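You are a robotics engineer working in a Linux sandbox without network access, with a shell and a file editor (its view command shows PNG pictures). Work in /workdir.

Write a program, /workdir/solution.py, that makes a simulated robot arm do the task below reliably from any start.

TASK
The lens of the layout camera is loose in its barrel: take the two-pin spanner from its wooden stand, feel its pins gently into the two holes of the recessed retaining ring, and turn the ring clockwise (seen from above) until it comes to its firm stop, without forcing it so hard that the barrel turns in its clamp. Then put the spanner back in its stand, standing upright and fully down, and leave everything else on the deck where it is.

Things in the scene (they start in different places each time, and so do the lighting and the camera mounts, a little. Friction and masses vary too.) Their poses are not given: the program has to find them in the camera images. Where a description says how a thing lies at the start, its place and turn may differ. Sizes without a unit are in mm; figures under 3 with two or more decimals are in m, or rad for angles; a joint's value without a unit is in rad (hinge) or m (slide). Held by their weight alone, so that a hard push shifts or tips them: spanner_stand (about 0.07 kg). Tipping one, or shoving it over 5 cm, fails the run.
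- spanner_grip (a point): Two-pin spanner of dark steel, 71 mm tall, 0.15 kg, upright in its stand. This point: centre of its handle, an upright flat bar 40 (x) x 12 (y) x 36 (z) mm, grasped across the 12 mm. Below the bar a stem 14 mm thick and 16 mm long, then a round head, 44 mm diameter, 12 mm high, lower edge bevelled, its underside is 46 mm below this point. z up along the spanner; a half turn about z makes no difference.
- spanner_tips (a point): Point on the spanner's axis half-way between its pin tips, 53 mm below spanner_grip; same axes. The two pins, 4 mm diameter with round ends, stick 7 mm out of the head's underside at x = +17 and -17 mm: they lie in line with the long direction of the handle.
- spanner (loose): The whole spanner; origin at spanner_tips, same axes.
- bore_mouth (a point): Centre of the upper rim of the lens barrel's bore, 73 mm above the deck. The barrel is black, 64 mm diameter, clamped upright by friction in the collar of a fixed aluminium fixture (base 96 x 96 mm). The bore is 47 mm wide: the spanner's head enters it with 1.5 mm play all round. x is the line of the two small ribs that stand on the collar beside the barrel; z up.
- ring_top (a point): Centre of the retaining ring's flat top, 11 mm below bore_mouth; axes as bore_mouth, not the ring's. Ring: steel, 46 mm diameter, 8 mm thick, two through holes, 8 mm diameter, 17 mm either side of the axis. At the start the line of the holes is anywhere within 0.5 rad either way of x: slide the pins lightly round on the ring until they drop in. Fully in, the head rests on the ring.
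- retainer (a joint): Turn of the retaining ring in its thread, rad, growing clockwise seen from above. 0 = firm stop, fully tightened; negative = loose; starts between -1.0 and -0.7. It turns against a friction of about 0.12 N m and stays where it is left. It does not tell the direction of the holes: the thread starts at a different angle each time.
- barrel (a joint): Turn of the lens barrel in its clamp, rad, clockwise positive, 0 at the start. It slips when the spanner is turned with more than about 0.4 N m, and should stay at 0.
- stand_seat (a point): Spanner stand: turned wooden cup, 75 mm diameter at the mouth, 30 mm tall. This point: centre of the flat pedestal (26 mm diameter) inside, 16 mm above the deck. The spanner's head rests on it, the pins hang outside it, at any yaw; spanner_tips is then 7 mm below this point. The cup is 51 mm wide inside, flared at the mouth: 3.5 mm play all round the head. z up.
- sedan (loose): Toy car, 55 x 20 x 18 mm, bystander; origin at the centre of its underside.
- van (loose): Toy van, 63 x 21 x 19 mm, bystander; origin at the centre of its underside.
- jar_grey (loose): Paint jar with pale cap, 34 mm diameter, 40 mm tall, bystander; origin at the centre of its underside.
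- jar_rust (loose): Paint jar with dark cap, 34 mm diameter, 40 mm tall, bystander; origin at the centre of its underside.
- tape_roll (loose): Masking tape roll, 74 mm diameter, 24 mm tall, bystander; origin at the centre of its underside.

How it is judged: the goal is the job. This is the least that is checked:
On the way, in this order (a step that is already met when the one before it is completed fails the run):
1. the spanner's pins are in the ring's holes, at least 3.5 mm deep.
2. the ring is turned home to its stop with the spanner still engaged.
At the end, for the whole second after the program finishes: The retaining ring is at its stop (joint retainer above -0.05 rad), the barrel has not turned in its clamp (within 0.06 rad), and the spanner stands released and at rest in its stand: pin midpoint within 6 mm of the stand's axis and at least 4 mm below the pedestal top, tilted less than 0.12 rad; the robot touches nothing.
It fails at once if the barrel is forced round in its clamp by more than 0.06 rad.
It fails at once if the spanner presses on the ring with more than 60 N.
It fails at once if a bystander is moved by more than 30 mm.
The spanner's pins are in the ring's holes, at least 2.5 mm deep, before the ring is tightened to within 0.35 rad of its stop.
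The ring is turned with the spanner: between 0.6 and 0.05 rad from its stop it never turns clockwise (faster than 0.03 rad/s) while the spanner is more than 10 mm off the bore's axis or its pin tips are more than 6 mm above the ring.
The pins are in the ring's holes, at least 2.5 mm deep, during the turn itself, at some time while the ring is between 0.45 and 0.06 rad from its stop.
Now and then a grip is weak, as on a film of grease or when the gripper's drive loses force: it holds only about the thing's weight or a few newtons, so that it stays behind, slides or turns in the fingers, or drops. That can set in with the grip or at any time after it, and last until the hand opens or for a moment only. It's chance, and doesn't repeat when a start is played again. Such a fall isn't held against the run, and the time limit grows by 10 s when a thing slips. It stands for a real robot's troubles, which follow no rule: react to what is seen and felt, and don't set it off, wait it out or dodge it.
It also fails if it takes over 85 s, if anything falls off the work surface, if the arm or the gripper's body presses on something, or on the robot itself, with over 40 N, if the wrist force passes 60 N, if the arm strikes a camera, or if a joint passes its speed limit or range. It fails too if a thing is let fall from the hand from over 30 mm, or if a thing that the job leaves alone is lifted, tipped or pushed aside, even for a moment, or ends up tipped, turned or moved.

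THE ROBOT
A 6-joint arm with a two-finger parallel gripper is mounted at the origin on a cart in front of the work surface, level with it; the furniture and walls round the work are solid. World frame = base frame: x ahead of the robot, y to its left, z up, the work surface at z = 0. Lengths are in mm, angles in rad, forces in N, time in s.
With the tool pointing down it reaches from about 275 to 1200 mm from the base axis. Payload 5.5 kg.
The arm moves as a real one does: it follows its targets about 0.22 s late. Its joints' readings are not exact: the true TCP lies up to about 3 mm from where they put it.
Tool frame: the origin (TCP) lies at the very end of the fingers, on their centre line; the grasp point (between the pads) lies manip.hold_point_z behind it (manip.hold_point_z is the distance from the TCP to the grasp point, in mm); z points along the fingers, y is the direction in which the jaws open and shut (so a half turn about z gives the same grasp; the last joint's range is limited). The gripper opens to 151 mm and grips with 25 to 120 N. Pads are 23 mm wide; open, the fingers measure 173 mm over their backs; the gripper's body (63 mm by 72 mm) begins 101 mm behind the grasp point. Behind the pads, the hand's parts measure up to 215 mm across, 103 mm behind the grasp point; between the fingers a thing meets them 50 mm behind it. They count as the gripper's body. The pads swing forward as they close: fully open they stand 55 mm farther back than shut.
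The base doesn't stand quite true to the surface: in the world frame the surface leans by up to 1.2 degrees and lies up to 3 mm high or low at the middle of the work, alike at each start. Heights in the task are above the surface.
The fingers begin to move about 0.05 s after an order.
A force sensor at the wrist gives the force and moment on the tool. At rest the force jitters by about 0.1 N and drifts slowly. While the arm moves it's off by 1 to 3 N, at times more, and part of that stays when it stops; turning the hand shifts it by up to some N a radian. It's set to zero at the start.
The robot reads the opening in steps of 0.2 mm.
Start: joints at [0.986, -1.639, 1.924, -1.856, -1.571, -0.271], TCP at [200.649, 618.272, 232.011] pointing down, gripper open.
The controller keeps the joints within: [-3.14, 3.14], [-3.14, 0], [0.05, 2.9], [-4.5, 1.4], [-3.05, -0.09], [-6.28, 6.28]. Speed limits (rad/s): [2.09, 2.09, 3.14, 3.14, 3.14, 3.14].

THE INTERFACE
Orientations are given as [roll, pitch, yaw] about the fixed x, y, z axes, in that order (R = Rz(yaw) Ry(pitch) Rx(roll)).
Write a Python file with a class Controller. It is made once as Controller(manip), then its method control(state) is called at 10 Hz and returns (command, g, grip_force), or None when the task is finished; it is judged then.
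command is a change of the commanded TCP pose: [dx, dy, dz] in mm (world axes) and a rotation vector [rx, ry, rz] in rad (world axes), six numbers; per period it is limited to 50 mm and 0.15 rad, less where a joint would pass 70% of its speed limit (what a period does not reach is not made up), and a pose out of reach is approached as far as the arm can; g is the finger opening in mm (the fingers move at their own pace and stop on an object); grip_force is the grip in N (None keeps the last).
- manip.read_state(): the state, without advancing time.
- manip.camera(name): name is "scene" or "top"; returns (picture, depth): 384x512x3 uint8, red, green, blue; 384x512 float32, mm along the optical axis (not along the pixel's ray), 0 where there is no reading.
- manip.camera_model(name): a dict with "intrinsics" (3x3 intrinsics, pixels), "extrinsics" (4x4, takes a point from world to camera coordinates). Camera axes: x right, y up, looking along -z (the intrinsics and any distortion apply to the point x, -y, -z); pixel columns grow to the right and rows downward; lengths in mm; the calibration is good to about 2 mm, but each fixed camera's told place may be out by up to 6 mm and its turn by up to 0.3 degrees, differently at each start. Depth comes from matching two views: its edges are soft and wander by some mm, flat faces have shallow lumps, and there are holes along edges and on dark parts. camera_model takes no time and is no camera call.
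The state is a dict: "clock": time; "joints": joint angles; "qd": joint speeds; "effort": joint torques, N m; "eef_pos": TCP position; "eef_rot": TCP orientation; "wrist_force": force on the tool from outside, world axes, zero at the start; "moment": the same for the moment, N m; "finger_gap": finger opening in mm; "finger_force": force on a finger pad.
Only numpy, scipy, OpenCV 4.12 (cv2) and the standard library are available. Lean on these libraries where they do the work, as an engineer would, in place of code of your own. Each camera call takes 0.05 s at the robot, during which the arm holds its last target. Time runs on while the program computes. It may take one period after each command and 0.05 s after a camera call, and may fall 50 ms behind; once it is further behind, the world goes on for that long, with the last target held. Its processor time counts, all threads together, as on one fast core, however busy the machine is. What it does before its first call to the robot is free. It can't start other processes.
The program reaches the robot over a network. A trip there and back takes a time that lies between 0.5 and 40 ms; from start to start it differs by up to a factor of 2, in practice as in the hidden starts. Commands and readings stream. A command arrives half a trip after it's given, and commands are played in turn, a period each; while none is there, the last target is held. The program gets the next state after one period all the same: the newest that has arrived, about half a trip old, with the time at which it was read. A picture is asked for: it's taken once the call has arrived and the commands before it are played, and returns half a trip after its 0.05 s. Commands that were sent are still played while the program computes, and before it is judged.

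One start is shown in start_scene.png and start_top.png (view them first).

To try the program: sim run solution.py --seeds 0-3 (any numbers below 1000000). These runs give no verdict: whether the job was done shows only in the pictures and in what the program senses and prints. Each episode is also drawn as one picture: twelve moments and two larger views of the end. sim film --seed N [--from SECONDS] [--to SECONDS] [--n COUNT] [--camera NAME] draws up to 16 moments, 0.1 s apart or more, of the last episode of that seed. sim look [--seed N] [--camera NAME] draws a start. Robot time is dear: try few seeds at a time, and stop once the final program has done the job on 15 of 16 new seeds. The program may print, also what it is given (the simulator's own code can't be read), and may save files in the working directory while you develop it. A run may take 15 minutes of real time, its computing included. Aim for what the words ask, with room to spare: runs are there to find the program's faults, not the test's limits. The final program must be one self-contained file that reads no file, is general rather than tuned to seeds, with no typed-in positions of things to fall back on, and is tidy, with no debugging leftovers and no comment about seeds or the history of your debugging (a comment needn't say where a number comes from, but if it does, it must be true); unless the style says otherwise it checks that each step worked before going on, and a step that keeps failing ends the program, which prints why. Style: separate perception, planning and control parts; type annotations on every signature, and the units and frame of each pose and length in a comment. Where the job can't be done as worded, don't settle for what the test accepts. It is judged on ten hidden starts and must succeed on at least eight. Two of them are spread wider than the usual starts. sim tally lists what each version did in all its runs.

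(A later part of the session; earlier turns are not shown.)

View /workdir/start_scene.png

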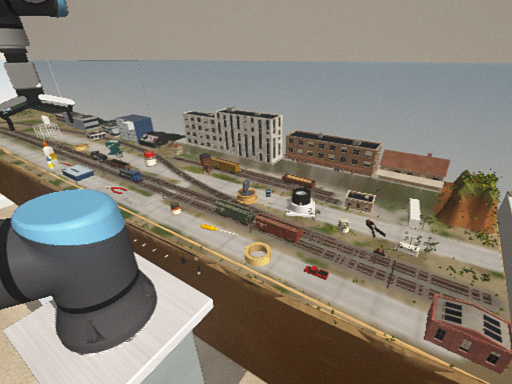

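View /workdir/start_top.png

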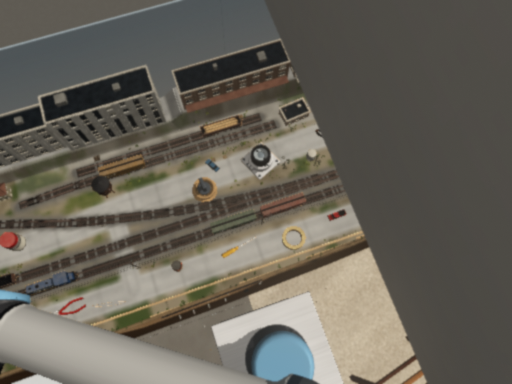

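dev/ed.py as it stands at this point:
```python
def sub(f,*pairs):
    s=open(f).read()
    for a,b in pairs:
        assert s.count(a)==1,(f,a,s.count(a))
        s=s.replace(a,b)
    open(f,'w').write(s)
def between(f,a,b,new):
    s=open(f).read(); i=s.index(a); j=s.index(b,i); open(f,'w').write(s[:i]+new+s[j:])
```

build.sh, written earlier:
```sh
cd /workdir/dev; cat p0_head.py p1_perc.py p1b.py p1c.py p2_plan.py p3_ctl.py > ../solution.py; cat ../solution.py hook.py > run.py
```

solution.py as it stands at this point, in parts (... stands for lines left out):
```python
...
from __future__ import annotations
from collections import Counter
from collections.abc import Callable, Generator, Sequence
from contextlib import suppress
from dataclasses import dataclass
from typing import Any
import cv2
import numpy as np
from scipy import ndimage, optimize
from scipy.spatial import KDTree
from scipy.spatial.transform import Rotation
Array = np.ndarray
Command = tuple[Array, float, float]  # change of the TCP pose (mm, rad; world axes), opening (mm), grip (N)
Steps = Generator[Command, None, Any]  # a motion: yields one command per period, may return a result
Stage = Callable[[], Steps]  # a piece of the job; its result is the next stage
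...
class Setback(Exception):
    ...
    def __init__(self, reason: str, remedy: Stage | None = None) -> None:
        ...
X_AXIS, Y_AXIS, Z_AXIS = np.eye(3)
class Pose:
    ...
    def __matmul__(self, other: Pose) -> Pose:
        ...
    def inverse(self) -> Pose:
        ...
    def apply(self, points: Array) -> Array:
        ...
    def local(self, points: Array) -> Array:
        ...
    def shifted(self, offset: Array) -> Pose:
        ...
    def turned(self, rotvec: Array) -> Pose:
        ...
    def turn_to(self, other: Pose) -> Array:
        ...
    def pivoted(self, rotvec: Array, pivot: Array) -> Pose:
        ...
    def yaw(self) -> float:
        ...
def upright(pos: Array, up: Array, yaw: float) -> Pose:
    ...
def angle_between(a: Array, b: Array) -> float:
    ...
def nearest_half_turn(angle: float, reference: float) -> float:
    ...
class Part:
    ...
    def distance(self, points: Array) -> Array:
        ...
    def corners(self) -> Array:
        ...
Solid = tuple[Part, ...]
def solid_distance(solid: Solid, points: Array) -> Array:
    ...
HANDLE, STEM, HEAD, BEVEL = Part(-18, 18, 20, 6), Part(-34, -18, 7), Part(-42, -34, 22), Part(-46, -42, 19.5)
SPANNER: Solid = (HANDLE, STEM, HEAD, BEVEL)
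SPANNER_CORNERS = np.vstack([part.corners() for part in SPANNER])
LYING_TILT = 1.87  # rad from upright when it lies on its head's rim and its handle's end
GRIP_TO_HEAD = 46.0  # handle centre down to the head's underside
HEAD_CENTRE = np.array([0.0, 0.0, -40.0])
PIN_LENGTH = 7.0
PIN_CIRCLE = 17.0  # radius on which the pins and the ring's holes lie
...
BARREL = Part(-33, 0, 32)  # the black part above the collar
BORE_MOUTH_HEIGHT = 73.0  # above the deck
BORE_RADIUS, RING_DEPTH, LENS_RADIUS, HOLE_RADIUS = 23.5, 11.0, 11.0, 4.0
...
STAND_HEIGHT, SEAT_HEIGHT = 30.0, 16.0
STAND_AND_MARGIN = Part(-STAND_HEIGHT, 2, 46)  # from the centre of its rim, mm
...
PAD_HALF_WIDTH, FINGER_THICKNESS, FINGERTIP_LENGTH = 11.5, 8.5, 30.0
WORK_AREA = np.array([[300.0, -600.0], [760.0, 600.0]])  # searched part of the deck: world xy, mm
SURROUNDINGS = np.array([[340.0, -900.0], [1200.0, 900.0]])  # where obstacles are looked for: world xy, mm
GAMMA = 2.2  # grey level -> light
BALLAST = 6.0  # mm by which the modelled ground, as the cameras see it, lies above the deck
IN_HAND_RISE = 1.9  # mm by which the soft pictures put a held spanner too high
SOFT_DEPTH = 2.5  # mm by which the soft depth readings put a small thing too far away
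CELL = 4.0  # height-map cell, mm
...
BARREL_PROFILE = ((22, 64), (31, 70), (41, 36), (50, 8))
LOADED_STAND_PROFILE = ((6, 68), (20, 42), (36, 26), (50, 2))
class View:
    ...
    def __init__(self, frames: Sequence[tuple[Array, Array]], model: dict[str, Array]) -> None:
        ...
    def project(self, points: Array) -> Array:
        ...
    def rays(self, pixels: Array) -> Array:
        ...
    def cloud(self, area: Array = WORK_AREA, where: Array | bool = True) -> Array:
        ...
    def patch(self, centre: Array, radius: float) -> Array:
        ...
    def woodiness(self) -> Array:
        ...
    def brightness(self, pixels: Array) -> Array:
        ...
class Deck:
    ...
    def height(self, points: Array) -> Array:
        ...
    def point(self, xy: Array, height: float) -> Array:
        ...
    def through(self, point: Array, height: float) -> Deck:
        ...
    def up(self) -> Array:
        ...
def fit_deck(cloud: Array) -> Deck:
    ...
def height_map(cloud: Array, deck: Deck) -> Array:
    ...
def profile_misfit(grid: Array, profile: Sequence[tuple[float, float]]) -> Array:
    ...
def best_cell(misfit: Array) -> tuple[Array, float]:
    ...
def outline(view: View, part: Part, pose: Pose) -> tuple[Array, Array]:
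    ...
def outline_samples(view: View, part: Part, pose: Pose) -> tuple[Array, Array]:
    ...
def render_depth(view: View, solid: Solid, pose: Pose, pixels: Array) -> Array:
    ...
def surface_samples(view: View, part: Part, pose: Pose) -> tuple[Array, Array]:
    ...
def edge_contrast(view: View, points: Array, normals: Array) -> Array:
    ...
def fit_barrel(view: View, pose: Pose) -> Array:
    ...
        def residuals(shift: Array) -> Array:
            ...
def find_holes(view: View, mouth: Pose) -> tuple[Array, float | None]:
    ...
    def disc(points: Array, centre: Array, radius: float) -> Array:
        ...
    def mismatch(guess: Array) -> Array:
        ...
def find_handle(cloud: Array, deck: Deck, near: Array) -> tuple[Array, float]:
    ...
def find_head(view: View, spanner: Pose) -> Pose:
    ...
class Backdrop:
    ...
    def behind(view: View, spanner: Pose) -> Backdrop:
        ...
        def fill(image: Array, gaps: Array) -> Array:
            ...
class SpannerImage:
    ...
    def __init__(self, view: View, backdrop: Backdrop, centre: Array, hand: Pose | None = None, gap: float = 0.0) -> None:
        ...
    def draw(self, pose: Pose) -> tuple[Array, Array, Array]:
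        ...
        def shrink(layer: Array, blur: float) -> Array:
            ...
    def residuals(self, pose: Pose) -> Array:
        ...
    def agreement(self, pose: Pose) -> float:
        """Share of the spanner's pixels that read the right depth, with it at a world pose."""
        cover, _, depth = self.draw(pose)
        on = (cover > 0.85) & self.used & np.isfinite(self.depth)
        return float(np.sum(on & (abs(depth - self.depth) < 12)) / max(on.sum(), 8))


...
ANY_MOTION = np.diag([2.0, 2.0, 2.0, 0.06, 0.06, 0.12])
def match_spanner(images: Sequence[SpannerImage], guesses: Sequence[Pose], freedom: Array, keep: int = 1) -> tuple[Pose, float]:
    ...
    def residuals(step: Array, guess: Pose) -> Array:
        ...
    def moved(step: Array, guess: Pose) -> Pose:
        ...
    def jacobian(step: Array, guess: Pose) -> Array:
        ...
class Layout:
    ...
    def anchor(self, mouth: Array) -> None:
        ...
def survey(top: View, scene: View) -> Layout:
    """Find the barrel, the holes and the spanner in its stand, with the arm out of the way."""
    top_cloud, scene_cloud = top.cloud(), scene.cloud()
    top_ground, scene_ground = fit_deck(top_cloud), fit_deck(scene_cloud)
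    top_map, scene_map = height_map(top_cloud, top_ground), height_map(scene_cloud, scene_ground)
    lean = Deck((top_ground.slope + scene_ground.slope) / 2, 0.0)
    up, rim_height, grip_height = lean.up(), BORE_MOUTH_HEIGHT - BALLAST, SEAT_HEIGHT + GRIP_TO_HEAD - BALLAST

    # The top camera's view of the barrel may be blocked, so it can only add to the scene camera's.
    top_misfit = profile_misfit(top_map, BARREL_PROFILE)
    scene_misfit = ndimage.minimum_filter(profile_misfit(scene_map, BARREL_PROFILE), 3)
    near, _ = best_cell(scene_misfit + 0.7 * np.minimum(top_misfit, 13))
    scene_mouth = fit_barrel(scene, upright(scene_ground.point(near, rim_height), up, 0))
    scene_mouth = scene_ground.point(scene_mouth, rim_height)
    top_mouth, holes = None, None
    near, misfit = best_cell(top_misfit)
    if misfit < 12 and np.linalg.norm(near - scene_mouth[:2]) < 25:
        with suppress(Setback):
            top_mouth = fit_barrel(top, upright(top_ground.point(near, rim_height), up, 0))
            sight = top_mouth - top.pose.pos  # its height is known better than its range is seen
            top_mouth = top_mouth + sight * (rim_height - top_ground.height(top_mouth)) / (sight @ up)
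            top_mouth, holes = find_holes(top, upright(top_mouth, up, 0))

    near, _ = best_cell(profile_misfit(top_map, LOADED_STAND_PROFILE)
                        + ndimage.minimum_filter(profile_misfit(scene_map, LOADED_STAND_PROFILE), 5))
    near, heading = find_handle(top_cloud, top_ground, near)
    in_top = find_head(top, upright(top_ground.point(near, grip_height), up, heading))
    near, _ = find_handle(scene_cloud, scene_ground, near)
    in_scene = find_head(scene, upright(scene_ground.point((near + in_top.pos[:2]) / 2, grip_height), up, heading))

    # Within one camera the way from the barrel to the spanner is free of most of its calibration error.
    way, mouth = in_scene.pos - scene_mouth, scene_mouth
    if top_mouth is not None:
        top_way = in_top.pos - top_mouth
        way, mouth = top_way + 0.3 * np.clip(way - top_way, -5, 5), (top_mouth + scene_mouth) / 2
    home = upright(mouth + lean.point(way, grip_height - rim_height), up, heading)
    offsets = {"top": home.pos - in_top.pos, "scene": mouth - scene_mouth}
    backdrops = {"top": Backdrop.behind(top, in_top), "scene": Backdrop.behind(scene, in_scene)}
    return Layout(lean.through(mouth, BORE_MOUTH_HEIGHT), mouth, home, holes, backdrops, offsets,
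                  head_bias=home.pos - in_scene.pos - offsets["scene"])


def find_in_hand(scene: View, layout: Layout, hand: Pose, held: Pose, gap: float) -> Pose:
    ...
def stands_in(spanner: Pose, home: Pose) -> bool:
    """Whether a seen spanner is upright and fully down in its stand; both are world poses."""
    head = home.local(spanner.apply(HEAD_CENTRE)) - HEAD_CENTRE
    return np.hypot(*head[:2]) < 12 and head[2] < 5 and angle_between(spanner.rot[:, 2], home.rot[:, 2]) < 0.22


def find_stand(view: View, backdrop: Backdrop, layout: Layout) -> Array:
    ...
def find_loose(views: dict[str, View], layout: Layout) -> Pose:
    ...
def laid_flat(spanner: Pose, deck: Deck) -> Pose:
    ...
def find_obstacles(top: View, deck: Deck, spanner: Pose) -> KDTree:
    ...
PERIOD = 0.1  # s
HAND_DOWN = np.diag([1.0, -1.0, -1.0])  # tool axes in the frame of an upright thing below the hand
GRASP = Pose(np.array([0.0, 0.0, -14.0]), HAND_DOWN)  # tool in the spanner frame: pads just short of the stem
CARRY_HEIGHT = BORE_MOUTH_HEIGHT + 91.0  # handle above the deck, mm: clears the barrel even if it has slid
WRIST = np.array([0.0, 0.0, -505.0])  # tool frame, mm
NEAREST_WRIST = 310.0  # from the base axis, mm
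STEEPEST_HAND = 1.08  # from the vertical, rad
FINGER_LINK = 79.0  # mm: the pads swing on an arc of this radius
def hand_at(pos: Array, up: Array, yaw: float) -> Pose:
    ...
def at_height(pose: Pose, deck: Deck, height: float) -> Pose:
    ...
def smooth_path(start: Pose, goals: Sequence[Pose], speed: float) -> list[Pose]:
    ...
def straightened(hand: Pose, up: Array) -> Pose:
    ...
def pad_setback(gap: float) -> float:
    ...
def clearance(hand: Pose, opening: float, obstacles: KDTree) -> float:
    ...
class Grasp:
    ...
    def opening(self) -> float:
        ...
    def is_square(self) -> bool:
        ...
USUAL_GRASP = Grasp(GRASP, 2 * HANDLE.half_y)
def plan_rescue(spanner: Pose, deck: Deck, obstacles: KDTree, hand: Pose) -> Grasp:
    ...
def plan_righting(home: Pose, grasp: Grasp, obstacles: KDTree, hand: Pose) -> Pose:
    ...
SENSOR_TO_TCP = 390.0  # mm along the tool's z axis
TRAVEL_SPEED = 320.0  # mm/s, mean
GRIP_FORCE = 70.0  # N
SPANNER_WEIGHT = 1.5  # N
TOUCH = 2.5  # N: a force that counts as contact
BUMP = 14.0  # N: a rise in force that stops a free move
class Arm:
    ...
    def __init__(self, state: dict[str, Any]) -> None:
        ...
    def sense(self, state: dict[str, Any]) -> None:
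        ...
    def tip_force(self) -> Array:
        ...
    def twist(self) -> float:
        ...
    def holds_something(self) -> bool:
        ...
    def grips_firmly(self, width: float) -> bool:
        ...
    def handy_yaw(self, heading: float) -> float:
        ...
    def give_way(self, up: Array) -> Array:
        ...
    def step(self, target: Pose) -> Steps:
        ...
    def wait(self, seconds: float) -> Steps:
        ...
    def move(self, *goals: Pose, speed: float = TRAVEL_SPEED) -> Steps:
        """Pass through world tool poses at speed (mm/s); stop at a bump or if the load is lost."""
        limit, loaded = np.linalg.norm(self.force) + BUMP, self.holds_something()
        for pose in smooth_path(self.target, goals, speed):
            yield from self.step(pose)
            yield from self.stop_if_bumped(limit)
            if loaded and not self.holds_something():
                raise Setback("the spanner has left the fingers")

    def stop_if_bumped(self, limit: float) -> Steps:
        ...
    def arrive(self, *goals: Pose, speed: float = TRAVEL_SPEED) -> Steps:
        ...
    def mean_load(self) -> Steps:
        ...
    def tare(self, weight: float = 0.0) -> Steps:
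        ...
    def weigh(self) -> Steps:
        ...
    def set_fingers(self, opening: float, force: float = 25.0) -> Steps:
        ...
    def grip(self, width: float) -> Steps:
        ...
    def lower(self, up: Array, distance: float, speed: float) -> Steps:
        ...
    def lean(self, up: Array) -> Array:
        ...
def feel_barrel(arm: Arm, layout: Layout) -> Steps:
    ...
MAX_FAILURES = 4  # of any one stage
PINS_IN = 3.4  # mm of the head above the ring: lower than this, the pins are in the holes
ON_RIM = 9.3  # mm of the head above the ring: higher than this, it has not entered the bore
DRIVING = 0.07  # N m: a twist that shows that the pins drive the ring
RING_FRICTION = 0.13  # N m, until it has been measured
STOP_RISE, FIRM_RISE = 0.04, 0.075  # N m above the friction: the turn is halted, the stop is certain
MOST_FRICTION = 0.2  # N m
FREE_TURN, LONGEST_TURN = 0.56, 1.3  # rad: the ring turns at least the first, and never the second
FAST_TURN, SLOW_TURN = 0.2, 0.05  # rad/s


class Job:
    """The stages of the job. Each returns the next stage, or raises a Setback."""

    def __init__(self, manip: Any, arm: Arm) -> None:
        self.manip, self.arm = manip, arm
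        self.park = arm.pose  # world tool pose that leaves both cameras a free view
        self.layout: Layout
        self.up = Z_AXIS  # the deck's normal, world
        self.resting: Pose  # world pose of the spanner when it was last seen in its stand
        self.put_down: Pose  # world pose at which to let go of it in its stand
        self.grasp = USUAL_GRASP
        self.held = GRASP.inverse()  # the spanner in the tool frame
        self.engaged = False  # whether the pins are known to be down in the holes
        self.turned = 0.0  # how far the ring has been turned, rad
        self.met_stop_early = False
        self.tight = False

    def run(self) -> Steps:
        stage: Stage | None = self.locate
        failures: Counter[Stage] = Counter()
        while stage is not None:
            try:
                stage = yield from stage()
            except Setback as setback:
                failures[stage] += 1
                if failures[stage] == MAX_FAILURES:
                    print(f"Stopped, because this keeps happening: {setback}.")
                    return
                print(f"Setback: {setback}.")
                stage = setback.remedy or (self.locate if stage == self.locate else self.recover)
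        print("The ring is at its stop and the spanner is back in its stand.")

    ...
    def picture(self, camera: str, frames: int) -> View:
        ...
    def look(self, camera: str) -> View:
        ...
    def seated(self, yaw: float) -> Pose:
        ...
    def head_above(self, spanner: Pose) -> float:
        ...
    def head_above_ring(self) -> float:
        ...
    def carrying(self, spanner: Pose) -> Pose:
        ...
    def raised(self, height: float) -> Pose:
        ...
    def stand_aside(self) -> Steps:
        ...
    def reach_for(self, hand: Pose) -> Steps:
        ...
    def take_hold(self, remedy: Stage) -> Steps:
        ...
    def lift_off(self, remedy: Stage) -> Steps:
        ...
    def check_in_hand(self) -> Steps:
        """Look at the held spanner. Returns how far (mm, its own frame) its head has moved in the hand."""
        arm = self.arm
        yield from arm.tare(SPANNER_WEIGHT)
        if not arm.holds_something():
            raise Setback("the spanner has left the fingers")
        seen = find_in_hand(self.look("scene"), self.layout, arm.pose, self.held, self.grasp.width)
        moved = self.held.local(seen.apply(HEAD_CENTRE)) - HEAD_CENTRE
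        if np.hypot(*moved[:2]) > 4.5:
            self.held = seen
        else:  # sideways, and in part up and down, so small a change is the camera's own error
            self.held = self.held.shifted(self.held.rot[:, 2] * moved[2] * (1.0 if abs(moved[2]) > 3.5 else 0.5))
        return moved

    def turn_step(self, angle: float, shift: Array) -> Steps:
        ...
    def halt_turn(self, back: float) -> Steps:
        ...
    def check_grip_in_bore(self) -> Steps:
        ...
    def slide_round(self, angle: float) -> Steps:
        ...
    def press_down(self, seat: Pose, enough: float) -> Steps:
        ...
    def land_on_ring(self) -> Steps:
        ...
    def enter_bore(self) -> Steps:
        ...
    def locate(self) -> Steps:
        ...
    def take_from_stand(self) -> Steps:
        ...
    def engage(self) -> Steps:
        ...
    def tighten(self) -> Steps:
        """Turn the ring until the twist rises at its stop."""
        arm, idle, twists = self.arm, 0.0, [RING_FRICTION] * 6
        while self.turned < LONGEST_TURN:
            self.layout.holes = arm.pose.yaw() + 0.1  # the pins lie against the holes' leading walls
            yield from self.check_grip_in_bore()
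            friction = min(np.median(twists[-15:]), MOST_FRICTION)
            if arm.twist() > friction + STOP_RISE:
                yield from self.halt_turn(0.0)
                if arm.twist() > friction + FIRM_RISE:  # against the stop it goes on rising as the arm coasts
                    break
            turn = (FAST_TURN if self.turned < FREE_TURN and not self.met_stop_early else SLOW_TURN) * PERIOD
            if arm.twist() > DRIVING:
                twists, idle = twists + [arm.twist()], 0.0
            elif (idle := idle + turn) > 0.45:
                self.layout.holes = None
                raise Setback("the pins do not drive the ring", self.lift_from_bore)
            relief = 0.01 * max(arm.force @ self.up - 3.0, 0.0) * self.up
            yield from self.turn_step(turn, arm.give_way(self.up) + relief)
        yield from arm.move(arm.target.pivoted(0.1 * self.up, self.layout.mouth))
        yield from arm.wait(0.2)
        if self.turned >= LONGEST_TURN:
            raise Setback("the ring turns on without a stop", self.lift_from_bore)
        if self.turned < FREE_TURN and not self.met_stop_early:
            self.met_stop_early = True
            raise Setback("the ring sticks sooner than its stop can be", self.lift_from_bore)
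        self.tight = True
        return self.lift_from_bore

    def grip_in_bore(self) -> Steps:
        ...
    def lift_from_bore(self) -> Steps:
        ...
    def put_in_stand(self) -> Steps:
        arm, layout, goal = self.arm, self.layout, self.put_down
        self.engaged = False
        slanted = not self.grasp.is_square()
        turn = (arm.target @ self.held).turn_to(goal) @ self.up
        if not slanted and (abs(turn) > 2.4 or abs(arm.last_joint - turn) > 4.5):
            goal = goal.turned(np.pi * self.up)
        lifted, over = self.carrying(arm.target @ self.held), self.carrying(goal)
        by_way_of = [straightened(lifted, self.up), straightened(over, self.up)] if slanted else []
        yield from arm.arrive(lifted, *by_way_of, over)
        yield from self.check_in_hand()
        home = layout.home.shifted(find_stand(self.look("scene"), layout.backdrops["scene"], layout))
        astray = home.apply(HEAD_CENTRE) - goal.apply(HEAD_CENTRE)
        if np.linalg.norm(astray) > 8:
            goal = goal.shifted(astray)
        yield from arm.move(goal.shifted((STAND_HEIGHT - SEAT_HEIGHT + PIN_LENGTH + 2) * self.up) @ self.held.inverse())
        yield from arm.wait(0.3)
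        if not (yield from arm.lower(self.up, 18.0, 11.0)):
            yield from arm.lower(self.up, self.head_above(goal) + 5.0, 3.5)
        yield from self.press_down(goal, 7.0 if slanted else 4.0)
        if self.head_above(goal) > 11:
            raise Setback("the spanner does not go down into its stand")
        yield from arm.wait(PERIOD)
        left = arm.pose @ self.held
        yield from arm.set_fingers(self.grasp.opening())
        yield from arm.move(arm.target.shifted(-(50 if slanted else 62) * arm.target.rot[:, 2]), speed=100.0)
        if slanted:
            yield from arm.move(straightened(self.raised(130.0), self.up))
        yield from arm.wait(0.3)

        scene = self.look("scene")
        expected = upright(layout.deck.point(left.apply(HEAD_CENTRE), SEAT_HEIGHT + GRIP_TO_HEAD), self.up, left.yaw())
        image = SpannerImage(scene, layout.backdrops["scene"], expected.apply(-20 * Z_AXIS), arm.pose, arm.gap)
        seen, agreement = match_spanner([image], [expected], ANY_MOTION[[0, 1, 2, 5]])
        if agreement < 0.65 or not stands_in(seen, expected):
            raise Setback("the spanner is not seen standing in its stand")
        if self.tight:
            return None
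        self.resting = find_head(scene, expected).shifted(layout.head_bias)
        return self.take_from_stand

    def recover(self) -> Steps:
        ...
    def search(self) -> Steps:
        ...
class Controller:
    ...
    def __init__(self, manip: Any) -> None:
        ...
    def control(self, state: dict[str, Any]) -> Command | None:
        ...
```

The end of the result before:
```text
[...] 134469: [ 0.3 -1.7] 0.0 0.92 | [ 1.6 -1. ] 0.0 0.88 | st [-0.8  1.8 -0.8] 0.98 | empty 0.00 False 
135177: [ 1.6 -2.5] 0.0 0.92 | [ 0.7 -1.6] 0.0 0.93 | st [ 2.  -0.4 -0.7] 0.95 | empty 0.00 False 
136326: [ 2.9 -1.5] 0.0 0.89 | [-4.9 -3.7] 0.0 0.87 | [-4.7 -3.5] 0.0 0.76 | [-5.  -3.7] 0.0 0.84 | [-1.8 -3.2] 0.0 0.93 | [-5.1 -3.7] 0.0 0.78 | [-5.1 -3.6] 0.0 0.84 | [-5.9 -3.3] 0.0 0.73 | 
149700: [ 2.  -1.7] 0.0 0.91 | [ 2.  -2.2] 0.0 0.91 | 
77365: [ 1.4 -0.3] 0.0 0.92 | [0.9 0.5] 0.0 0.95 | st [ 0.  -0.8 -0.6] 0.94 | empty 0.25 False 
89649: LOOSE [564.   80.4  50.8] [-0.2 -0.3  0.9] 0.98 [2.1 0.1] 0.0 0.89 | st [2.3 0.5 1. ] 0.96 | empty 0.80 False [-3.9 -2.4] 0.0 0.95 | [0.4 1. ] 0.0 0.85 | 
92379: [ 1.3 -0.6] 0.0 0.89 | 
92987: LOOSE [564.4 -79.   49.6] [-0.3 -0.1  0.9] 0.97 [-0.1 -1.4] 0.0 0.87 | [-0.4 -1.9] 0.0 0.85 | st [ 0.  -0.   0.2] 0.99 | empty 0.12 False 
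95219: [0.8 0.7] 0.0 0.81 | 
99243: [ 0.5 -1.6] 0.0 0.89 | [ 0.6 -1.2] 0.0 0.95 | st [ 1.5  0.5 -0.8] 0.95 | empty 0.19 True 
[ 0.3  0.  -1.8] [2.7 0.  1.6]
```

```bash
cd /workdir/dev; python3 - <<'E'
from ed import *
sub('p1b.py',("""        \"\"\"Share of the spanner's pixels that read the right depth, with it at a world pose.\"\"\"
        cover, _, depth = self.draw(pose)
        on = (cover > 0.85) & self.used & np.isfinite(self.depth)
""","""        \"\"\"Of the pixels where a spanner at a world pose would stand out, the share that read its depth.\"\"\"
        cover, _, depth = self.draw(pose)
        on = (cover > 0.85) & (depth < self.back_depth[::2, ::2] - 10) & self.used & np.isfinite(self.depth)
"""),("max(on.sum(), 8)","max(on.sum(), 15)"))
sub('p1c.py',("and head[2] < 5 and","and abs(head[2]) < 6 and"),
("""    near, _ = find_handle(scene_cloud, scene_ground, near)
    in_scene = find_head(scene, upright(scene_ground.point((near + in_top.pos[:2]) / 2, grip_height), up, heading))
""","""    if top_mouth is None:
        near = (near + find_handle(scene_cloud, scene_ground, near)[0]) / 2
    else:
        near = in_top.pos + scene_mouth - top_mouth
    in_scene = upright(scene_ground.point(near, grip_height), up, heading)
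    with suppress(Setback):  # something may stand between this camera and the stand
        in_scene = find_head(scene, in_scene)
"""))
sub('p3_ctl.py',("if np.hypot(*moved[:2]) > 4.5:","if np.hypot(*moved[:2]) > 6:"),("arm.lower(self.up, 18.0, 11.0)","arm.lower(self.up, 16.0, 11.0)"),
("""            if loaded and not self.holds_something():
""","""            if loaded and not self.holds_something():
                yield from self.step(self.target.shifted(Z_AXIS * np.clip(self.pose.pos[2] + 8 - self.target.pos[2], 0, 45)))
"""),
("        self.met_stop_early = False\n",""),(" and not self.met_stop_early else"," else"),
("""        if self.turned < FREE_TURN and not self.met_stop_early:
            self.met_stop_early = True
""","""        if self.turned < SHORTEST_TURN:
"""),
("FREE_TURN, LONGEST_TURN = 0.56, 1.3  # rad: the ring turns at least the first, and never the second","FREE_TURN = 0.56  # rad that the ring can be turned fast, its stop being at least 0.7 away\nSHORTEST_TURN, LONGEST_TURN = 0.45, 1.3  # rad: a stop outside these is not believed"),
("""        self.tight = True
""","""        print(f"The ring has met its stop after {self.turned:.2f} rad, at {max(twists[-1], stop_twist):.2f} N m.")
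        self.tight = True
""".replace("max(twists[-1], stop_twist)","last_twist")),
("""        yield from arm.move(arm.target.pivoted(0.1 * self.up""","""        last_twist = arm.twist()
        yield from arm.move(arm.target.pivoted(0.1 * self.up"""),
("""print("The ring is at its stop and the spanner is back in its stand.")""","""print("Done: the spanner is back in its stand.")"""),
)
E
sh build.sh; OMP_NUM_THREADS=1 python3 t12.py | grep -o -e 'st \[[^|]*| empty [0-9.]* [A-Za-z]*' -e MISS -e 'LOOSE[^]]*][^]]*] [0-9.]*'; awk 'length>120{print FILENAME": "FNR}' ../solution.py; wc -l ../solution.py; python3 -m pyflakes ../solution.py; sed -n '/== Control/,$p' ../solution.py
```

```text
st [ 1.4 -2.1  0.5] 0.99 | empty 0.06 False
st [ 0.2 -0.5  1.6] 0.98 | empty 0.00 False
LOOSE [ 614.9 -163.3   50.8] [-0.3 -0.2  0.9] 0.99
st [-0.2 -0.5  0.2] 0.96 | empty 0.47 False
st [-1.1 -1.2  1.7] 0.94 | empty 0.07 False
LOOSE [561.4 -30.   22.6] [-0.2  1.   0. ] 1.00
st [-0.2  0.2  0. ] 0.93 | empty 0.00 False
LOOSE [597.4  43.4  63. ] [-0. -0.  1.] 0.99
LOOSE [689.  -22.4  12.9] [ 0.1  1.  -0.3] 1.00
st [4.2 4.8 0.2] 0.52 | empty 0.13 False
st [ 4.4  1.5 -0.3] 0.93 | empty 0.53 False
st [ 0.4 -0.9 -1.6] 0.93 | empty 0.06 False
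LOOSE [649.4 -83.7  54.2] [-0.   0.3  1. ] 0.99
st [3.8 0.3 1.5] 1.00 | empty 0.00 False
LOOSE [560.  -16.4  51.6] [-0.   0.3  1. ] 0.95
st [ 2.6  0.8 -3.2] 0.97 | empty 0.13 False
st [-0.9  1.9 -0.6] 0.95 | empty 0.00 False
st [ 1.8 -0.6 -0.6] 0.94 | empty 0.00 False
st [ 0.  -0.6 -0.4] 1.00 | empty 0.00 False
LOOSE [564.   80.3  51.2] [-0.2 -0.3  0.9] 0.98
st [2.1 0.4 0.9] 0.96 | empty 0.00 False
LOOSE [565.  -78.8  48.7] [-0.3 -0.   1. ] 0.98
st [-0.2 -0.1  0.2] 1.00 | empty 0.13 False
st [ 2.8  0.5 -1.2] 0.96 | empty 0.03 True
../solution.py: 470
../solution.py: 476
../solution.py: 479
../solution.py: 520
../solution.py: 908
../solution.py: 1112
1392 ../solution.py
# ======================================== Control =========================================

SENSOR_TO_TCP = 390.0  # mm along the tool's z axis
TRAVEL_SPEED = 320.0  # mm/s, mean
GRIP_FORCE = 70.0  # N
SPANNER_WEIGHT = 1.5  # N
TOUCH = 2.5  # N: a force that counts as contact
BUMP = 14.0  # N: a rise in force that stops a free move


class Arm:
    """The robot's readings and commanded pose, and its basic motions."""

    def __init__(self, state: dict[str, Any]) -> None:
        self.force_zero, self.moment_zero = np.zeros(3), np.zeros(3)  # N and N m, world axes
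        self.tared_weight = 0.0  # N that hung in the hand at the last tare
        self.sense(state)
        self.target = self.pose  # commanded tool pose, world
        self.opening, self.grip_force = self.gap, 25.0  # commanded, mm and N
        self.gripping = False

    def sense(self, state: dict[str, Any]) -> None:
        self.pose = Pose(np.array(state["eef_pos"]), Rotation.from_euler("xyz", state["eef_rot"]).as_matrix())  # world
        self.force = state["wrist_force"] - self.force_zero  # N, world axes
        self.moment = state["moment"] - self.moment_zero  # N m, world axes
        self.gap, self.pad_force = float(state["finger_gap"]), float(state["finger_force"])  # mm, N
        self.last_joint = float(state["joints"][5])  # rad

    def tip_force(self) -> Array:
        """Force (N, world axes) at the fingertips. Across the tool it comes from the moment, which drifts less."""
        axis = self.pose.rot[:, 2]
        return np.cross(self.moment, axis) / (SENSOR_TO_TCP / 1000) + axis * (self.force @ axis)

    def twist(self) -> float:
        """Moment (N m) that resists turning the downward tool clockwise, seen from above."""
        return float(-self.moment @ self.pose.rot[:, 2])

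    def holds_something(self) -> bool:
        return self.gripping and self.gap > 4

    def grips_firmly(self, width: float) -> bool:
        """Whether the pads press with their force on a thing of this width (mm)."""
        return width - 6 < self.gap < width + 0.5 and self.pad_force > 0.5 * self.grip_force

    def handy_yaw(self, heading: float) -> float:
        """heading (rad) or its opposite: near the present yaw, leaning to the last joint's mid-range."""
        return nearest_half_turn(heading, self.pose.yaw() + np.clip(0.3 * self.last_joint, -1.4, 1.4))

    def give_way(self, up: Array) -> Array:
        """Level world shift (mm) for one period that relieves the force from the side."""
        force = self.tip_force()
        side = force - up * (force @ up)
        size = float(np.linalg.norm(side))
        return side / max(size, 1e-6) * min(0.06 * max(size - 0.4, 0.0), 0.4)

    def step(self, target: Pose) -> Steps:
        """Command a world tool pose for one period."""
        change = np.concatenate([target.pos - self.target.pos, self.target.turn_to(target)])
        self.target = target
        yield change, self.opening, self.grip_force

    def wait(self, seconds: float) -> Steps:
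        for _ in range(round(seconds / PERIOD)):
            yield from self.step(self.target)

    def move(self, *goals: Pose, speed: float = TRAVEL_SPEED) -> Steps:
        """Pass through world tool poses at speed (mm/s); stop at a bump or if the load is lost."""
        limit, loaded = np.linalg.norm(self.force) + BUMP, self.holds_something()
        for pose in smooth_path(self.target, goals, speed):
            yield from self.step(pose)
            yield from self.stop_if_bumped(limit)
            if loaded and not self.holds_something():
                yield from self.step(self.target.shifted(Z_AXIS * np.clip(self.pose.pos[2] + 8 - self.target.pos[2], 0, 45)))
                raise Setback("the spanner has left the fingers")

    def stop_if_bumped(self, limit: float) -> Steps:
        """Spring back from a force above limit (N)."""
        size = np.linalg.norm(self.force)
        if size > limit:
            yield from self.step(self.pose.shifted(4.0 * self.force / size))
            yield from self.wait(0.4)
            self.target = self.pose
            raise Setback("the hand has bumped into something")

    def arrive(self, *goals: Pose, speed: float = TRAVEL_SPEED) -> Steps:
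        """Move, then wait until the arm is there, making up any way that its limits have cut off."""
        limit = np.linalg.norm(self.force) + BUMP
        yield from self.move(*goals, speed=speed)
        goal, ordered = self.target, 0
        for tick in range(40):
            before = self.pose
            yield from self.wait(PERIOD)
            yield from self.stop_if_bumped(limit)
            if np.linalg.norm(self.pose.pos - goal.pos) < 0.4 and np.linalg.norm(self.pose.turn_to(goal)) < 0.005:
                return
            if tick > ordered + 3 and np.linalg.norm(self.pose.pos - before.pos) < 0.08:
                self.target, ordered = self.pose, tick
                yield from self.move(goal, speed=100.0)
        raise Setback("the arm does not reach its target")

    def mean_load(self) -> Steps:
        """Returns the force (N) and moment (N m), world axes, averaged over three periods."""
        loads = []
        for _ in range(3):
            yield from self.wait(PERIOD)
            loads.append((self.force, self.moment))
        return np.mean(loads, axis=0)

    def tare(self, weight: float = 0.0) -> Steps:
        """Take the present load as zero; weight (N) is what hangs in the hand."""
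        force, moment = yield from self.mean_load()
        self.force_zero, self.moment_zero = self.force_zero + force, self.moment_zero + moment
        self.force, self.moment, self.tared_weight = self.force - force, self.moment - moment, weight

    def weigh(self) -> Steps:
        """Returns the weight (N) that hangs in the hand."""
        force, _ = yield from self.mean_load()
        return self.tared_weight - force[2]

    def set_fingers(self, opening: float, force: float = 25.0) -> Steps:
        """Order an opening (mm) and grip force (N), and wait until the fingers have stopped."""
        self.opening, self.grip_force, self.gripping = opening, force, opening == 0
        yield from self.wait(0.2)
        for _ in range(15):
            before = self.gap
            yield from self.wait(PERIOD)
            if abs(self.gap - before) < 0.3:
                return

    def grip(self, width: float) -> Steps:
        """Close slowly on a thing of this width (mm), then squeeze. Returns whether the grip is firm."""
        while self.opening > width + 1:
            self.opening = max(self.opening - 4, width)
            yield from self.wait(PERIOD)
        yield from self.set_fingers(0.0, GRIP_FORCE)
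        return self.grips_firmly(width)

    def lower(self, up: Array, distance: float, speed: float) -> Steps:
        """Go down by up to distance (mm) at speed (mm/s), giving way sideways.

        Returns whether it has met something; the hand then rests lightly on it.
        """
        floor = self.target.pos @ up - distance
        while self.target.pos @ up > floor:
            if self.force @ up > TOUCH:
                yield from self.step(self.target.shifted(up * ((self.pose.pos - self.target.pos) @ up)))
                if self.force @ up > TOUCH:  # a real contact outlasts the arm's lag, a glitch does not
                    return True
            yield from self.step(self.target.shifted(self.give_way(up) - up * speed * PERIOD))
        return False

    def lean(self, up: Array) -> Array:
        """World shift (mm) for one period that keeps a light downward push and gives way sideways."""
        push = self.force @ up
        return self.give_way(up) - up * (0.22 if push < 1.2 else 0.014 * (3.2 - push))


def feel_barrel(arm: Arm, layout: Layout) -> Steps:
    """Touch the barrel's rim and sides lightly. Returns the bore mouth (world, mm).

    The cameras and the arm disagree by several times the bore's play; this ties them together.
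    """
    up, mouth, radius = layout.deck.up(), layout.mouth, BARREL.half_x
    yaw = nearest_half_turn(layout.home.yaw() + np.pi / 2, arm.pose.yaw())
    over_rim = hand_at(mouth + 12 * up, up, yaw)
    over_rim = over_rim.shifted(over_rim.rot[:, 1] * (radius + BORE_RADIUS) / 2)
    arm.opening = 0.0
    yield from arm.arrive(over_rim.shifted(35 * up), over_rim)
    yield from arm.tare()
    if not (yield from arm.lower(up, 25.0, 4.0)):
        raise Setback("the barrel's rim is not where it was seen")
    mouth = mouth + up * ((arm.pose.pos - mouth) @ up)
    yield from arm.move(arm.target.shifted(6 * up))
    wide = 2 * radius + 26
    arm.opening = wide
    yield from arm.move(hand_at(mouth + 6 * up, up, yaw))
    for jaws in (yaw, yaw - np.pi / 2):
        yield from arm.move(hand_at(mouth - 21 * up, up, jaws), speed=45.0)
        yield from arm.wait(0.2)
        across, side = arm.target.rot[:, 1], 0.0
        while abs(side) < 0.8:
            if arm.opening < 2 * radius - 4:
                raise Setback("the barrel's sides are not where they were seen")
            arm.opening, before = arm.opening - 1.4, arm.tip_force() @ across
            yield from arm.wait(PERIOD)
            side = arm.tip_force() @ across - before if arm.pad_force > 0.2 else 0.0
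        arm.opening = arm.gap
        yield from arm.wait(0.2)
        centre = arm.pose.pos + np.sign(side) * across * (arm.gap / 2 - radius)  # towards the finger that touches
        mouth = mouth + across * ((centre - mouth) @ across)
        arm.opening = wide
        yield from arm.wait(PERIOD)
    return mouth


# ======================================== The job =========================================

MAX_FAILURES = 4  # of any one stage
PINS_IN = 3.4  # mm of the head above the ring: lower than this, the pins are in the holes
ON_RIM = 9.3  # mm of the head above the ring: higher than this, it has not entered the bore
DRIVING = 0.07  # N m: a twist that shows that the pins drive the ring
RING_FRICTION = 0.13  # N m, until it has been measured
STOP_RISE, FIRM_RISE = 0.04, 0.075  # N m above the friction: the turn is halted, the stop is certain
MOST_FRICTION = 0.2  # N m
FREE_TURN = 0.56  # rad that the ring can be turned fast, its stop being at least 0.7 away
SHORTEST_TURN, LONGEST_TURN = 0.45, 1.3  # rad: a stop outside these is not believed
FAST_TURN, SLOW_TURN = 0.2, 0.05  # rad/s


class Job:
    """The stages of the job. Each returns the next stage, or raises a Setback."""

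    def __init__(self, manip: Any, arm: Arm) -> None:
        self.manip, self.arm = manip, arm
        self.park = arm.pose  # world tool pose that leaves both cameras a free view
        self.layout: Layout
        self.up = Z_AXIS  # the deck's normal, world
        self.resting: Pose  # world pose of the spanner when it was last seen in its stand
        self.put_down: Pose  # world pose at which to let go of it in its stand
        self.grasp = USUAL_GRASP
        self.held = GRASP.inverse()  # the spanner in the tool frame
        self.engaged = False  # whether the pins are known to be down in the holes
        self.turned = 0.0  # how far the ring has been turned, rad
        self.tight = False

    def run(self) -> Steps:
        stage: Stage | None = self.locate
        failures: Counter[Stage] = Counter()
        while stage is not None:
            try:
                stage = yield from stage()
            except Setback as setback:
                failures[stage] += 1
                if failures[stage] == MAX_FAILURES:
                    print(f"Stopped, because this keeps happening: {setback}.")
                    return
                print(f"Setback: {setback}.")
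                stage = setback.remedy or (self.locate if stage == self.locate else self.recover)
        print("Done: the spanner is back in its stand.")

    # ----- helpers

    def picture(self, camera: str, frames: int) -> View:
        return View([self.manip.camera(camera) for _ in range(frames)], self.manip.camera_model(camera))

    def look(self, camera: str) -> View:
        """A new view, tied to the arm's own world frame."""
        view = self.picture(camera, 2)
        view.pose = view.pose.shifted(self.layout.offsets[camera])
        return view

    def seated(self, yaw: float) -> Pose:
        """World pose of the spanner resting on the ring with its pins along yaw (rad)."""
        return upright(self.layout.mouth + (GRIP_TO_HEAD - RING_DEPTH) * self.up, self.up, yaw)

    def head_above(self, spanner: Pose) -> float:
        """Height (mm) of the held spanner's head above that of a spanner at a world pose."""
        return float(((self.arm.pose @ self.held).apply(HEAD_CENTRE) - spanner.apply(HEAD_CENTRE)) @ self.up)

    def head_above_ring(self) -> float:
        return self.head_above(self.seated(0.0))

    def carrying(self, spanner: Pose) -> Pose:
        """World tool pose that carries the spanner high above a world pose of it."""
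        return at_height(spanner, self.layout.deck, CARRY_HEIGHT) @ self.held.inverse()

    def raised(self, height: float) -> Pose:
        """The commanded world tool pose, raised to a height (mm) above the deck unless it is higher."""
        deck = self.layout.deck
        return at_height(self.arm.target, deck, max(height, deck.height(self.arm.target.pos)))

    def stand_aside(self) -> Steps:
        """Take the empty hand up and out of the cameras' way."""
        arm = self.arm
        if np.linalg.norm(arm.target.pos - self.park.pos) > 5:
            high = straightened(arm.target, Z_AXIS).shifted(Z_AXIS * max(0.0, 170.0 - arm.target.pos[2]))
            aside = hand_at(self.park.pos, Z_AXIS, nearest_half_turn(self.park.yaw(), high.yaw() + np.clip(0.5 * arm.last_joint, -1.4, 1.4)))
            yield from arm.move(arm.target.shifted(45 * Z_AXIS), high, aside)
< truncated 27 characters >wait(0.4)
            arm.target = arm.pose

    def reach_for(self, hand: Pose) -> Steps:
        """Bring the open fingers round the handle, to a world tool pose."""
        arm, deck, before = self.arm, self.layout.deck, hand.shifted(-46 * hand.rot[:, 2])
        if np.linalg.norm((arm.target.pos - before.pos)[:2]) > 25:
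            yield from arm.move(self.raised(100.0), at_height(before, deck, max(96.0, deck.height(before.pos))))
        arm.opening, arm.gripping = self.grasp.opening(), False
        way_in = [before] if hand.local(arm.target.pos)[2] < -20 else []
        yield from arm.arrive(*way_in, hand, speed=70.0)

    def take_hold(self, remedy: Stage) -> Steps:
        """Grip the handle between the open fingers."""
        yield from self.arm.tare()
        if not (yield from self.arm.grip(self.grasp.width)):
            missed = abs(self.arm.gap - self.grasp.width) > 6
            yield from self.arm.set_fingers(self.grasp.opening())
            raise Setback("the fingers have missed the handle") if missed else Setback("the grip is weak", remedy)
        self.held = self.grasp.tool.inverse()

    def lift_off(self, remedy: Stage) -> Steps:
        """Lift a little and check that the spanner comes along."""
        arm = self.arm
        yield from arm.move(arm.target.shifted(7 * self.up))
        yield from arm.wait(0.4)
        weight = yield from arm.weigh()
        if weight < 0.55 * SPANNER_WEIGHT or not arm.grips_firmly(self.grasp.width):
            yield from arm.set_fingers(self.grasp.opening())
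            raise Setback("the grip does not carry the spanner", remedy)

    def check_in_hand(self) -> Steps:
        """Look at the held spanner. Returns how far (mm, its own frame) its head has moved in the hand."""
        arm = self.arm
        yield from arm.tare(SPANNER_WEIGHT)
        if not arm.holds_something():
            raise Setback("the spanner has left the fingers")
        seen = find_in_hand(self.look("scene"), self.layout, arm.pose, self.held, self.grasp.width)
        moved = self.held.local(seen.apply(HEAD_CENTRE)) - HEAD_CENTRE
        if np.hypot(*moved[:2]) > 6:
            self.held = seen
        else:  # sideways, and in part up and down, so small a change is the camera's own error
            self.held = self.held.shifted(self.held.rot[:, 2] * moved[2] * (1.0 if abs(moved[2]) > 3.5 else 0.5))
        return moved

    def turn_step(self, angle: float, shift: Array) -> Steps:
        """Turn clockwise by angle (rad) about the bore's axis and shift (mm, world), for one period."""
        arm, before = self.arm, self.arm.pose
        yield from arm.step(arm.target.pivoted(-angle * self.up, self.layout.mouth).shifted(shift))
        if abs(arm.twist()) > DRIVING:
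            self.turned -= before.turn_to(arm.pose) @ self.up

    def halt_turn(self, back: float) -> Steps:
        """Cancel the turn that the lagging arm has still to make, and go back by a further angle (rad)."""
        yield from self.turn_step(-back - self.arm.target.turn_to(self.arm.pose) @ self.up, np.zeros(3))

    def check_grip_in_bore(self) -> Steps:
        """If the grip has gone weak, slacken the pins in their holes and grip again."""
        arm = self.arm
        if not arm.grips_firmly(self.grasp.width):
            yield from self.halt_turn(0.06 + np.clip((arm.gap - self.grasp.width) / (2 * PAD_HALF_WIDTH), 0, 0.08))
            raise Setback("the grip has gone weak in the bore", self.grip_in_bore)

    def slide_round(self, angle: float) -> Steps:
        """Slide the pins clockwise by angle (rad) on the ring, lightly. Returns whether they have dropped in."""
        arm, caught = self.arm, 0
        while abs(angle) > 1e-6:
            yield from self.check_grip_in_bore()
            caught = caught + 1 if abs(arm.twist()) > DRIVING + 0.015 and arm.force @ self.up > 2 else 0
            if self.head_above_ring() < PINS_IN - 0.5 or caught > 8:
                return True
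            sinking = arm.force @ self.up < 1.2 or abs(arm.twist()) > DRIVING
            turn = np.sign(angle) * min(abs(angle), (0.1 if sinking else 1.0) * FAST_TURN * PERIOD)
            angle -= turn
            yield from self.turn_step(turn, arm.lean(self.up))
        return False

    def press_down(self, seat: Pose, enough: float) -> Steps:
        """Lean the spanner down past bevel or flare until it sticks, or is within enough (mm) of a world pose."""
        arm, trail = self.arm, []
        while self.head_above(seat) > enough and len(trail) < 60:
            trail.append(arm.pose.pos)
            if len(trail) > 7 and np.linalg.norm(trail[-1] - trail[-6]) < 0.15:
                return
            yield from arm.step(arm.target.shifted(arm.lean(self.up)))

    def land_on_ring(self) -> Steps:
        """Lower the spanner in the bore until something holds it up."""
        if not (yield from self.arm.lower(self.up, max(self.head_above_ring(), 0.0) + 5.0, 3.8)):
            raise Setback("the spanner slides in the fingers", self.grip_in_bore)

    def enter_bore(self) -> Steps:
        """Lower the head into the bore until it or its pins rest on the ring."""
        arm = self.arm
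        for sidestep in (3.0, -6.0, 9.0, -12.0, None):  # mm along the handle, the one way the grip does not centre it
            yield from self.land_on_ring()
            if self.head_above_ring() > PINS_IN:
                yield from self.press_down(self.seated(0.0), PINS_IN)
                if self.head_above_ring() <= PINS_IN:
                    yield from self.land_on_ring()
            if self.head_above_ring() < ON_RIM:
                return
            if sidestep is not None:
                lifted = arm.target.shifted(3 * self.up)
                yield from arm.arrive(lifted, lifted.shifted(sidestep * lifted.rot[:, 0]))
        raise Setback("the head does not enter the bore", self.put_in_stand)

    # ----- stages

    def locate(self) -> Steps:
        yield from self.stand_aside()
        self.layout = survey(self.picture("top", 3), self.picture("scene", 3))
        self.layout.anchor((yield from feel_barrel(self.arm, self.layout)))
        self.up, self.resting = self.layout.deck.up(), self.layout.home
        return self.take_from_stand

    def take_from_stand(self) -> Steps:
        self.grasp, self.engaged = USUAL_GRASP, False
        self.put_down = upright(self.resting.pos, self.up, self.arm.handy_yaw(self.resting.yaw()))
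        yield from self.reach_for(self.put_down @ GRASP)
        yield from self.take_hold(self.take_from_stand)
        yield from self.lift_off(self.take_from_stand)
        return self.engage

    def engage(self) -> Steps:
        """Carry the spanner to the barrel and feel its pins into the holes."""
        arm, holes = self.arm, self.layout.holes
        self.engaged = False
        unwound = arm.pose.yaw() + np.clip(arm.last_joint - 0.5, 0.0, 3.0)  # leaves the last joint room for a search
        seat = self.seated(unwound if holes is None else arm.handy_yaw(holes))
        yield from arm.arrive(self.carrying(arm.target @ self.held), self.carrying(seat))
        moved = yield from self.check_in_hand()
        if np.hypot(*moved[:2]) > 8 or self.held.pos[2] > 0 or angle_between(-self.held.rot[:, 2], Z_AXIS) > 0.1:
            raise Setback("the spanner has slipped in the fingers", self.put_in_stand)
        yield from arm.move(seat.shifted((RING_DEPTH + PIN_LENGTH + 2.5) * self.up) @ self.held.inverse())
        yield from arm.wait(0.3)
        yield from self.enter_bore()
        if self.head_above_ring() > PINS_IN:
            for angle in ((np.pi,) if holes is None else (-0.3, np.pi)):
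                if (yield from self.slide_round(angle)):
                    break
            else:
                raise Setback("the pins do not find the holes", self.put_in_stand)
            yield from self.halt_turn(0.0)
            yield from self.land_on_ring()
        self.engaged = True
        yield from arm.step(arm.target.shifted(0.8 * self.up))  # the head just clear of the ring
        return self.tighten

    def tighten(self) -> Steps:
        """Turn the ring until the twist rises at its stop."""
        arm, idle, twists = self.arm, 0.0, [RING_FRICTION] * 6
        while self.turned < LONGEST_TURN:
            self.layout.holes = arm.pose.yaw() + 0.1  # the pins lie against the holes' leading walls
            yield from self.check_grip_in_bore()
            friction = min(np.median(twists[-15:]), MOST_FRICTION)
            if arm.twist() > friction + STOP_RISE:
                yield from self.halt_turn(0.0)
                if arm.twist() > friction + FIRM_RISE:  # against the stop it goes on rising as the arm coasts
                    break
            turn = (FAST_TURN if self.turned < FREE_TURN else SLOW_TURN) * PERIOD
            if arm.twist() > DRIVING:
                twists, idle = twists + [arm.twist()], 0.0
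            elif (idle := idle + turn) > 0.45:
                self.layout.holes = None
                raise Setback("the pins do not drive the ring", self.lift_from_bore)
            relief = 0.01 * max(arm.force @ self.up - 3.0, 0.0) * self.up
            yield from self.turn_step(turn, arm.give_way(self.up) + relief)
        last_twist = arm.twist()
        yield from arm.move(arm.target.pivoted(0.1 * self.up, self.layout.mouth))
        yield from arm.wait(0.2)
        if self.turned >= LONGEST_TURN:
            raise Setback("the ring turns on without a stop", self.lift_from_bore)
        if self.turned < SHORTEST_TURN:
            raise Setback("the ring sticks sooner than its stop can be", self.lift_from_bore)
        print(f"The ring has met its stop after {self.turned:.2f} rad, at {last_twist:.2f} N m.")
        self.tight = True
        return self.lift_from_bore

    def grip_in_bore(self) -> Steps:
        """Let go of the spanner where the bore keeps it upright, and grip it afresh."""
        arm, self.grasp = self.arm, USUAL_GRASP
        yield from arm.set_fingers(self.grasp.opening() - 6)
        spare = 0.0 if self.engaged else 4.0  # mm: it may stand on its pins
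        yield from arm.arrive(self.seated(arm.target.yaw()).shifted(spare * self.up) @ GRASP, speed=30.0)
        yield from self.take_hold(self.grip_in_bore)
        if self.engaged and not self.tight:
            yield from arm.step(arm.target.shifted(0.8 * self.up))
            return self.tighten
        return self.lift_from_bore

    def lift_from_bore(self) -> Steps:
        yield from self.lift_off(self.grip_in_bore)
        return self.put_in_stand if self.tight else self.engage

    def put_in_stand(self) -> Steps:
        arm, layout, goal = self.arm, self.layout, self.put_down
        self.engaged = False
        slanted = not self.grasp.is_square()
        turn = (arm.target @ self.held).turn_to(goal) @ self.up
        if not slanted and (abs(turn) > 2.4 or abs(arm.last_joint - turn) > 4.5):
            goal = goal.turned(np.pi * self.up)
        lifted, over = self.carrying(arm.target @ self.held), self.carrying(goal)
        by_way_of = [straightened(lifted, self.up), straightened(over, self.up)] if slanted else []
        yield from arm.arrive(lifted, *by_way_of, over)
        yield from self.check_in_hand()
        home = layout.home.shifted(find_stand(self.look("scene"), layout.backdrops["scene"], layout))
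        astray = home.apply(HEAD_CENTRE) - goal.apply(HEAD_CENTRE)
        if np.linalg.norm(astray) > 8:
            goal = goal.shifted(astray)
        yield from arm.move(goal.shifted((STAND_HEIGHT - SEAT_HEIGHT + PIN_LENGTH + 2) * self.up) @ self.held.inverse())
        yield from arm.wait(0.3)
        if not (yield from arm.lower(self.up, 16.0, 11.0)):
            yield from arm.lower(self.up, self.head_above(goal) + 5.0, 3.5)
        yield from self.press_down(goal, 7.0 if slanted else 4.0)
        if self.head_above(goal) > 11:
            raise Setback("the spanner does not go down into its stand")
        yield from arm.wait(PERIOD)
        left = arm.pose @ self.held
        yield from arm.set_fingers(self.grasp.opening())
        yield from arm.move(arm.target.shifted(-(50 if slanted else 62) * arm.target.rot[:, 2]), speed=100.0)
        if slanted:
            yield from arm.move(straightened(self.raised(130.0), self.up))
        yield from arm.wait(0.3)

        scene = self.look("scene")
        expected = upright(layout.deck.point(left.apply(HEAD_CENTRE), SEAT_HEIGHT + GRIP_TO_HEAD), self.up, left.yaw())
        image = SpannerImage(scene, layout.backdrops["scene"], expected.apply(-20 * Z_AXIS), arm.pose, arm.gap)
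        seen, agreement = match_spanner([image], [expected], ANY_MOTION[[0, 1, 2, 5]])
        if agreement < 0.65 or not stands_in(seen, expected):
            raise Setback("the spanner is not seen standing in its stand")
        if self.tight:
            return None
        self.resting = find_head(scene, expected).shifted(layout.head_bias)
        return self.take_from_stand

    def recover(self) -> Steps:
        """Put the spanner away if it still hangs in the hand; look for it if not."""
        arm = self.arm
        if arm.holds_something():
            yield from arm.arrive(self.raised(CARRY_HEIGHT - 15))
            try:
                yield from self.check_in_hand()
                return self.put_in_stand
            except Setback:
                if arm.pad_force > 0.5 * arm.grip_force:
                    return self.put_in_stand
        return self.search

    def search(self) -> Steps:
        """Find the spanner with both cameras and, unless it stands in its stand, pick it up."""
        arm, layout = self.arm, self.layout
        yield from self.stand_aside()
        views = {camera: self.look(camera) for camera in ("top", "scene")}
        home = layout.home.shifted(find_stand(views["top"], layout.backdrops["top"], layout))
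        spanner = find_loose(views, layout)
        if stands_in(spanner, home):
            self.resting = find_head(views["top"], upright(home.pos, self.up, spanner.yaw()))
            return None if self.tight else self.take_from_stand
        obstacles = find_obstacles(views["top"], layout.deck, spanner)
        self.grasp = plan_rescue(spanner, layout.deck, obstacles, arm.pose)
        hand = spanner @ self.grasp.tool
        self.put_down = plan_righting(home, self.grasp, obstacles, hand)
        yield from self.reach_for(hand)
        yield from self.take_hold(self.search)
        yield from self.lift_off(self.search)
        return self.engage if self.grasp.is_square() and not self.tight else self.put_in_stand


class Controller:
    """The robot's entry point: runs the job one period at a time."""

    def __init__(self, manip: Any) -> None:
        self.arm = Arm(manip.read_state())
        self.steps = Job(manip, self.arm).run()

    def control(self, state: dict[str, Any]) -> Command | None:
        self.arm.sense(state)
        return next(self.steps, None)
```

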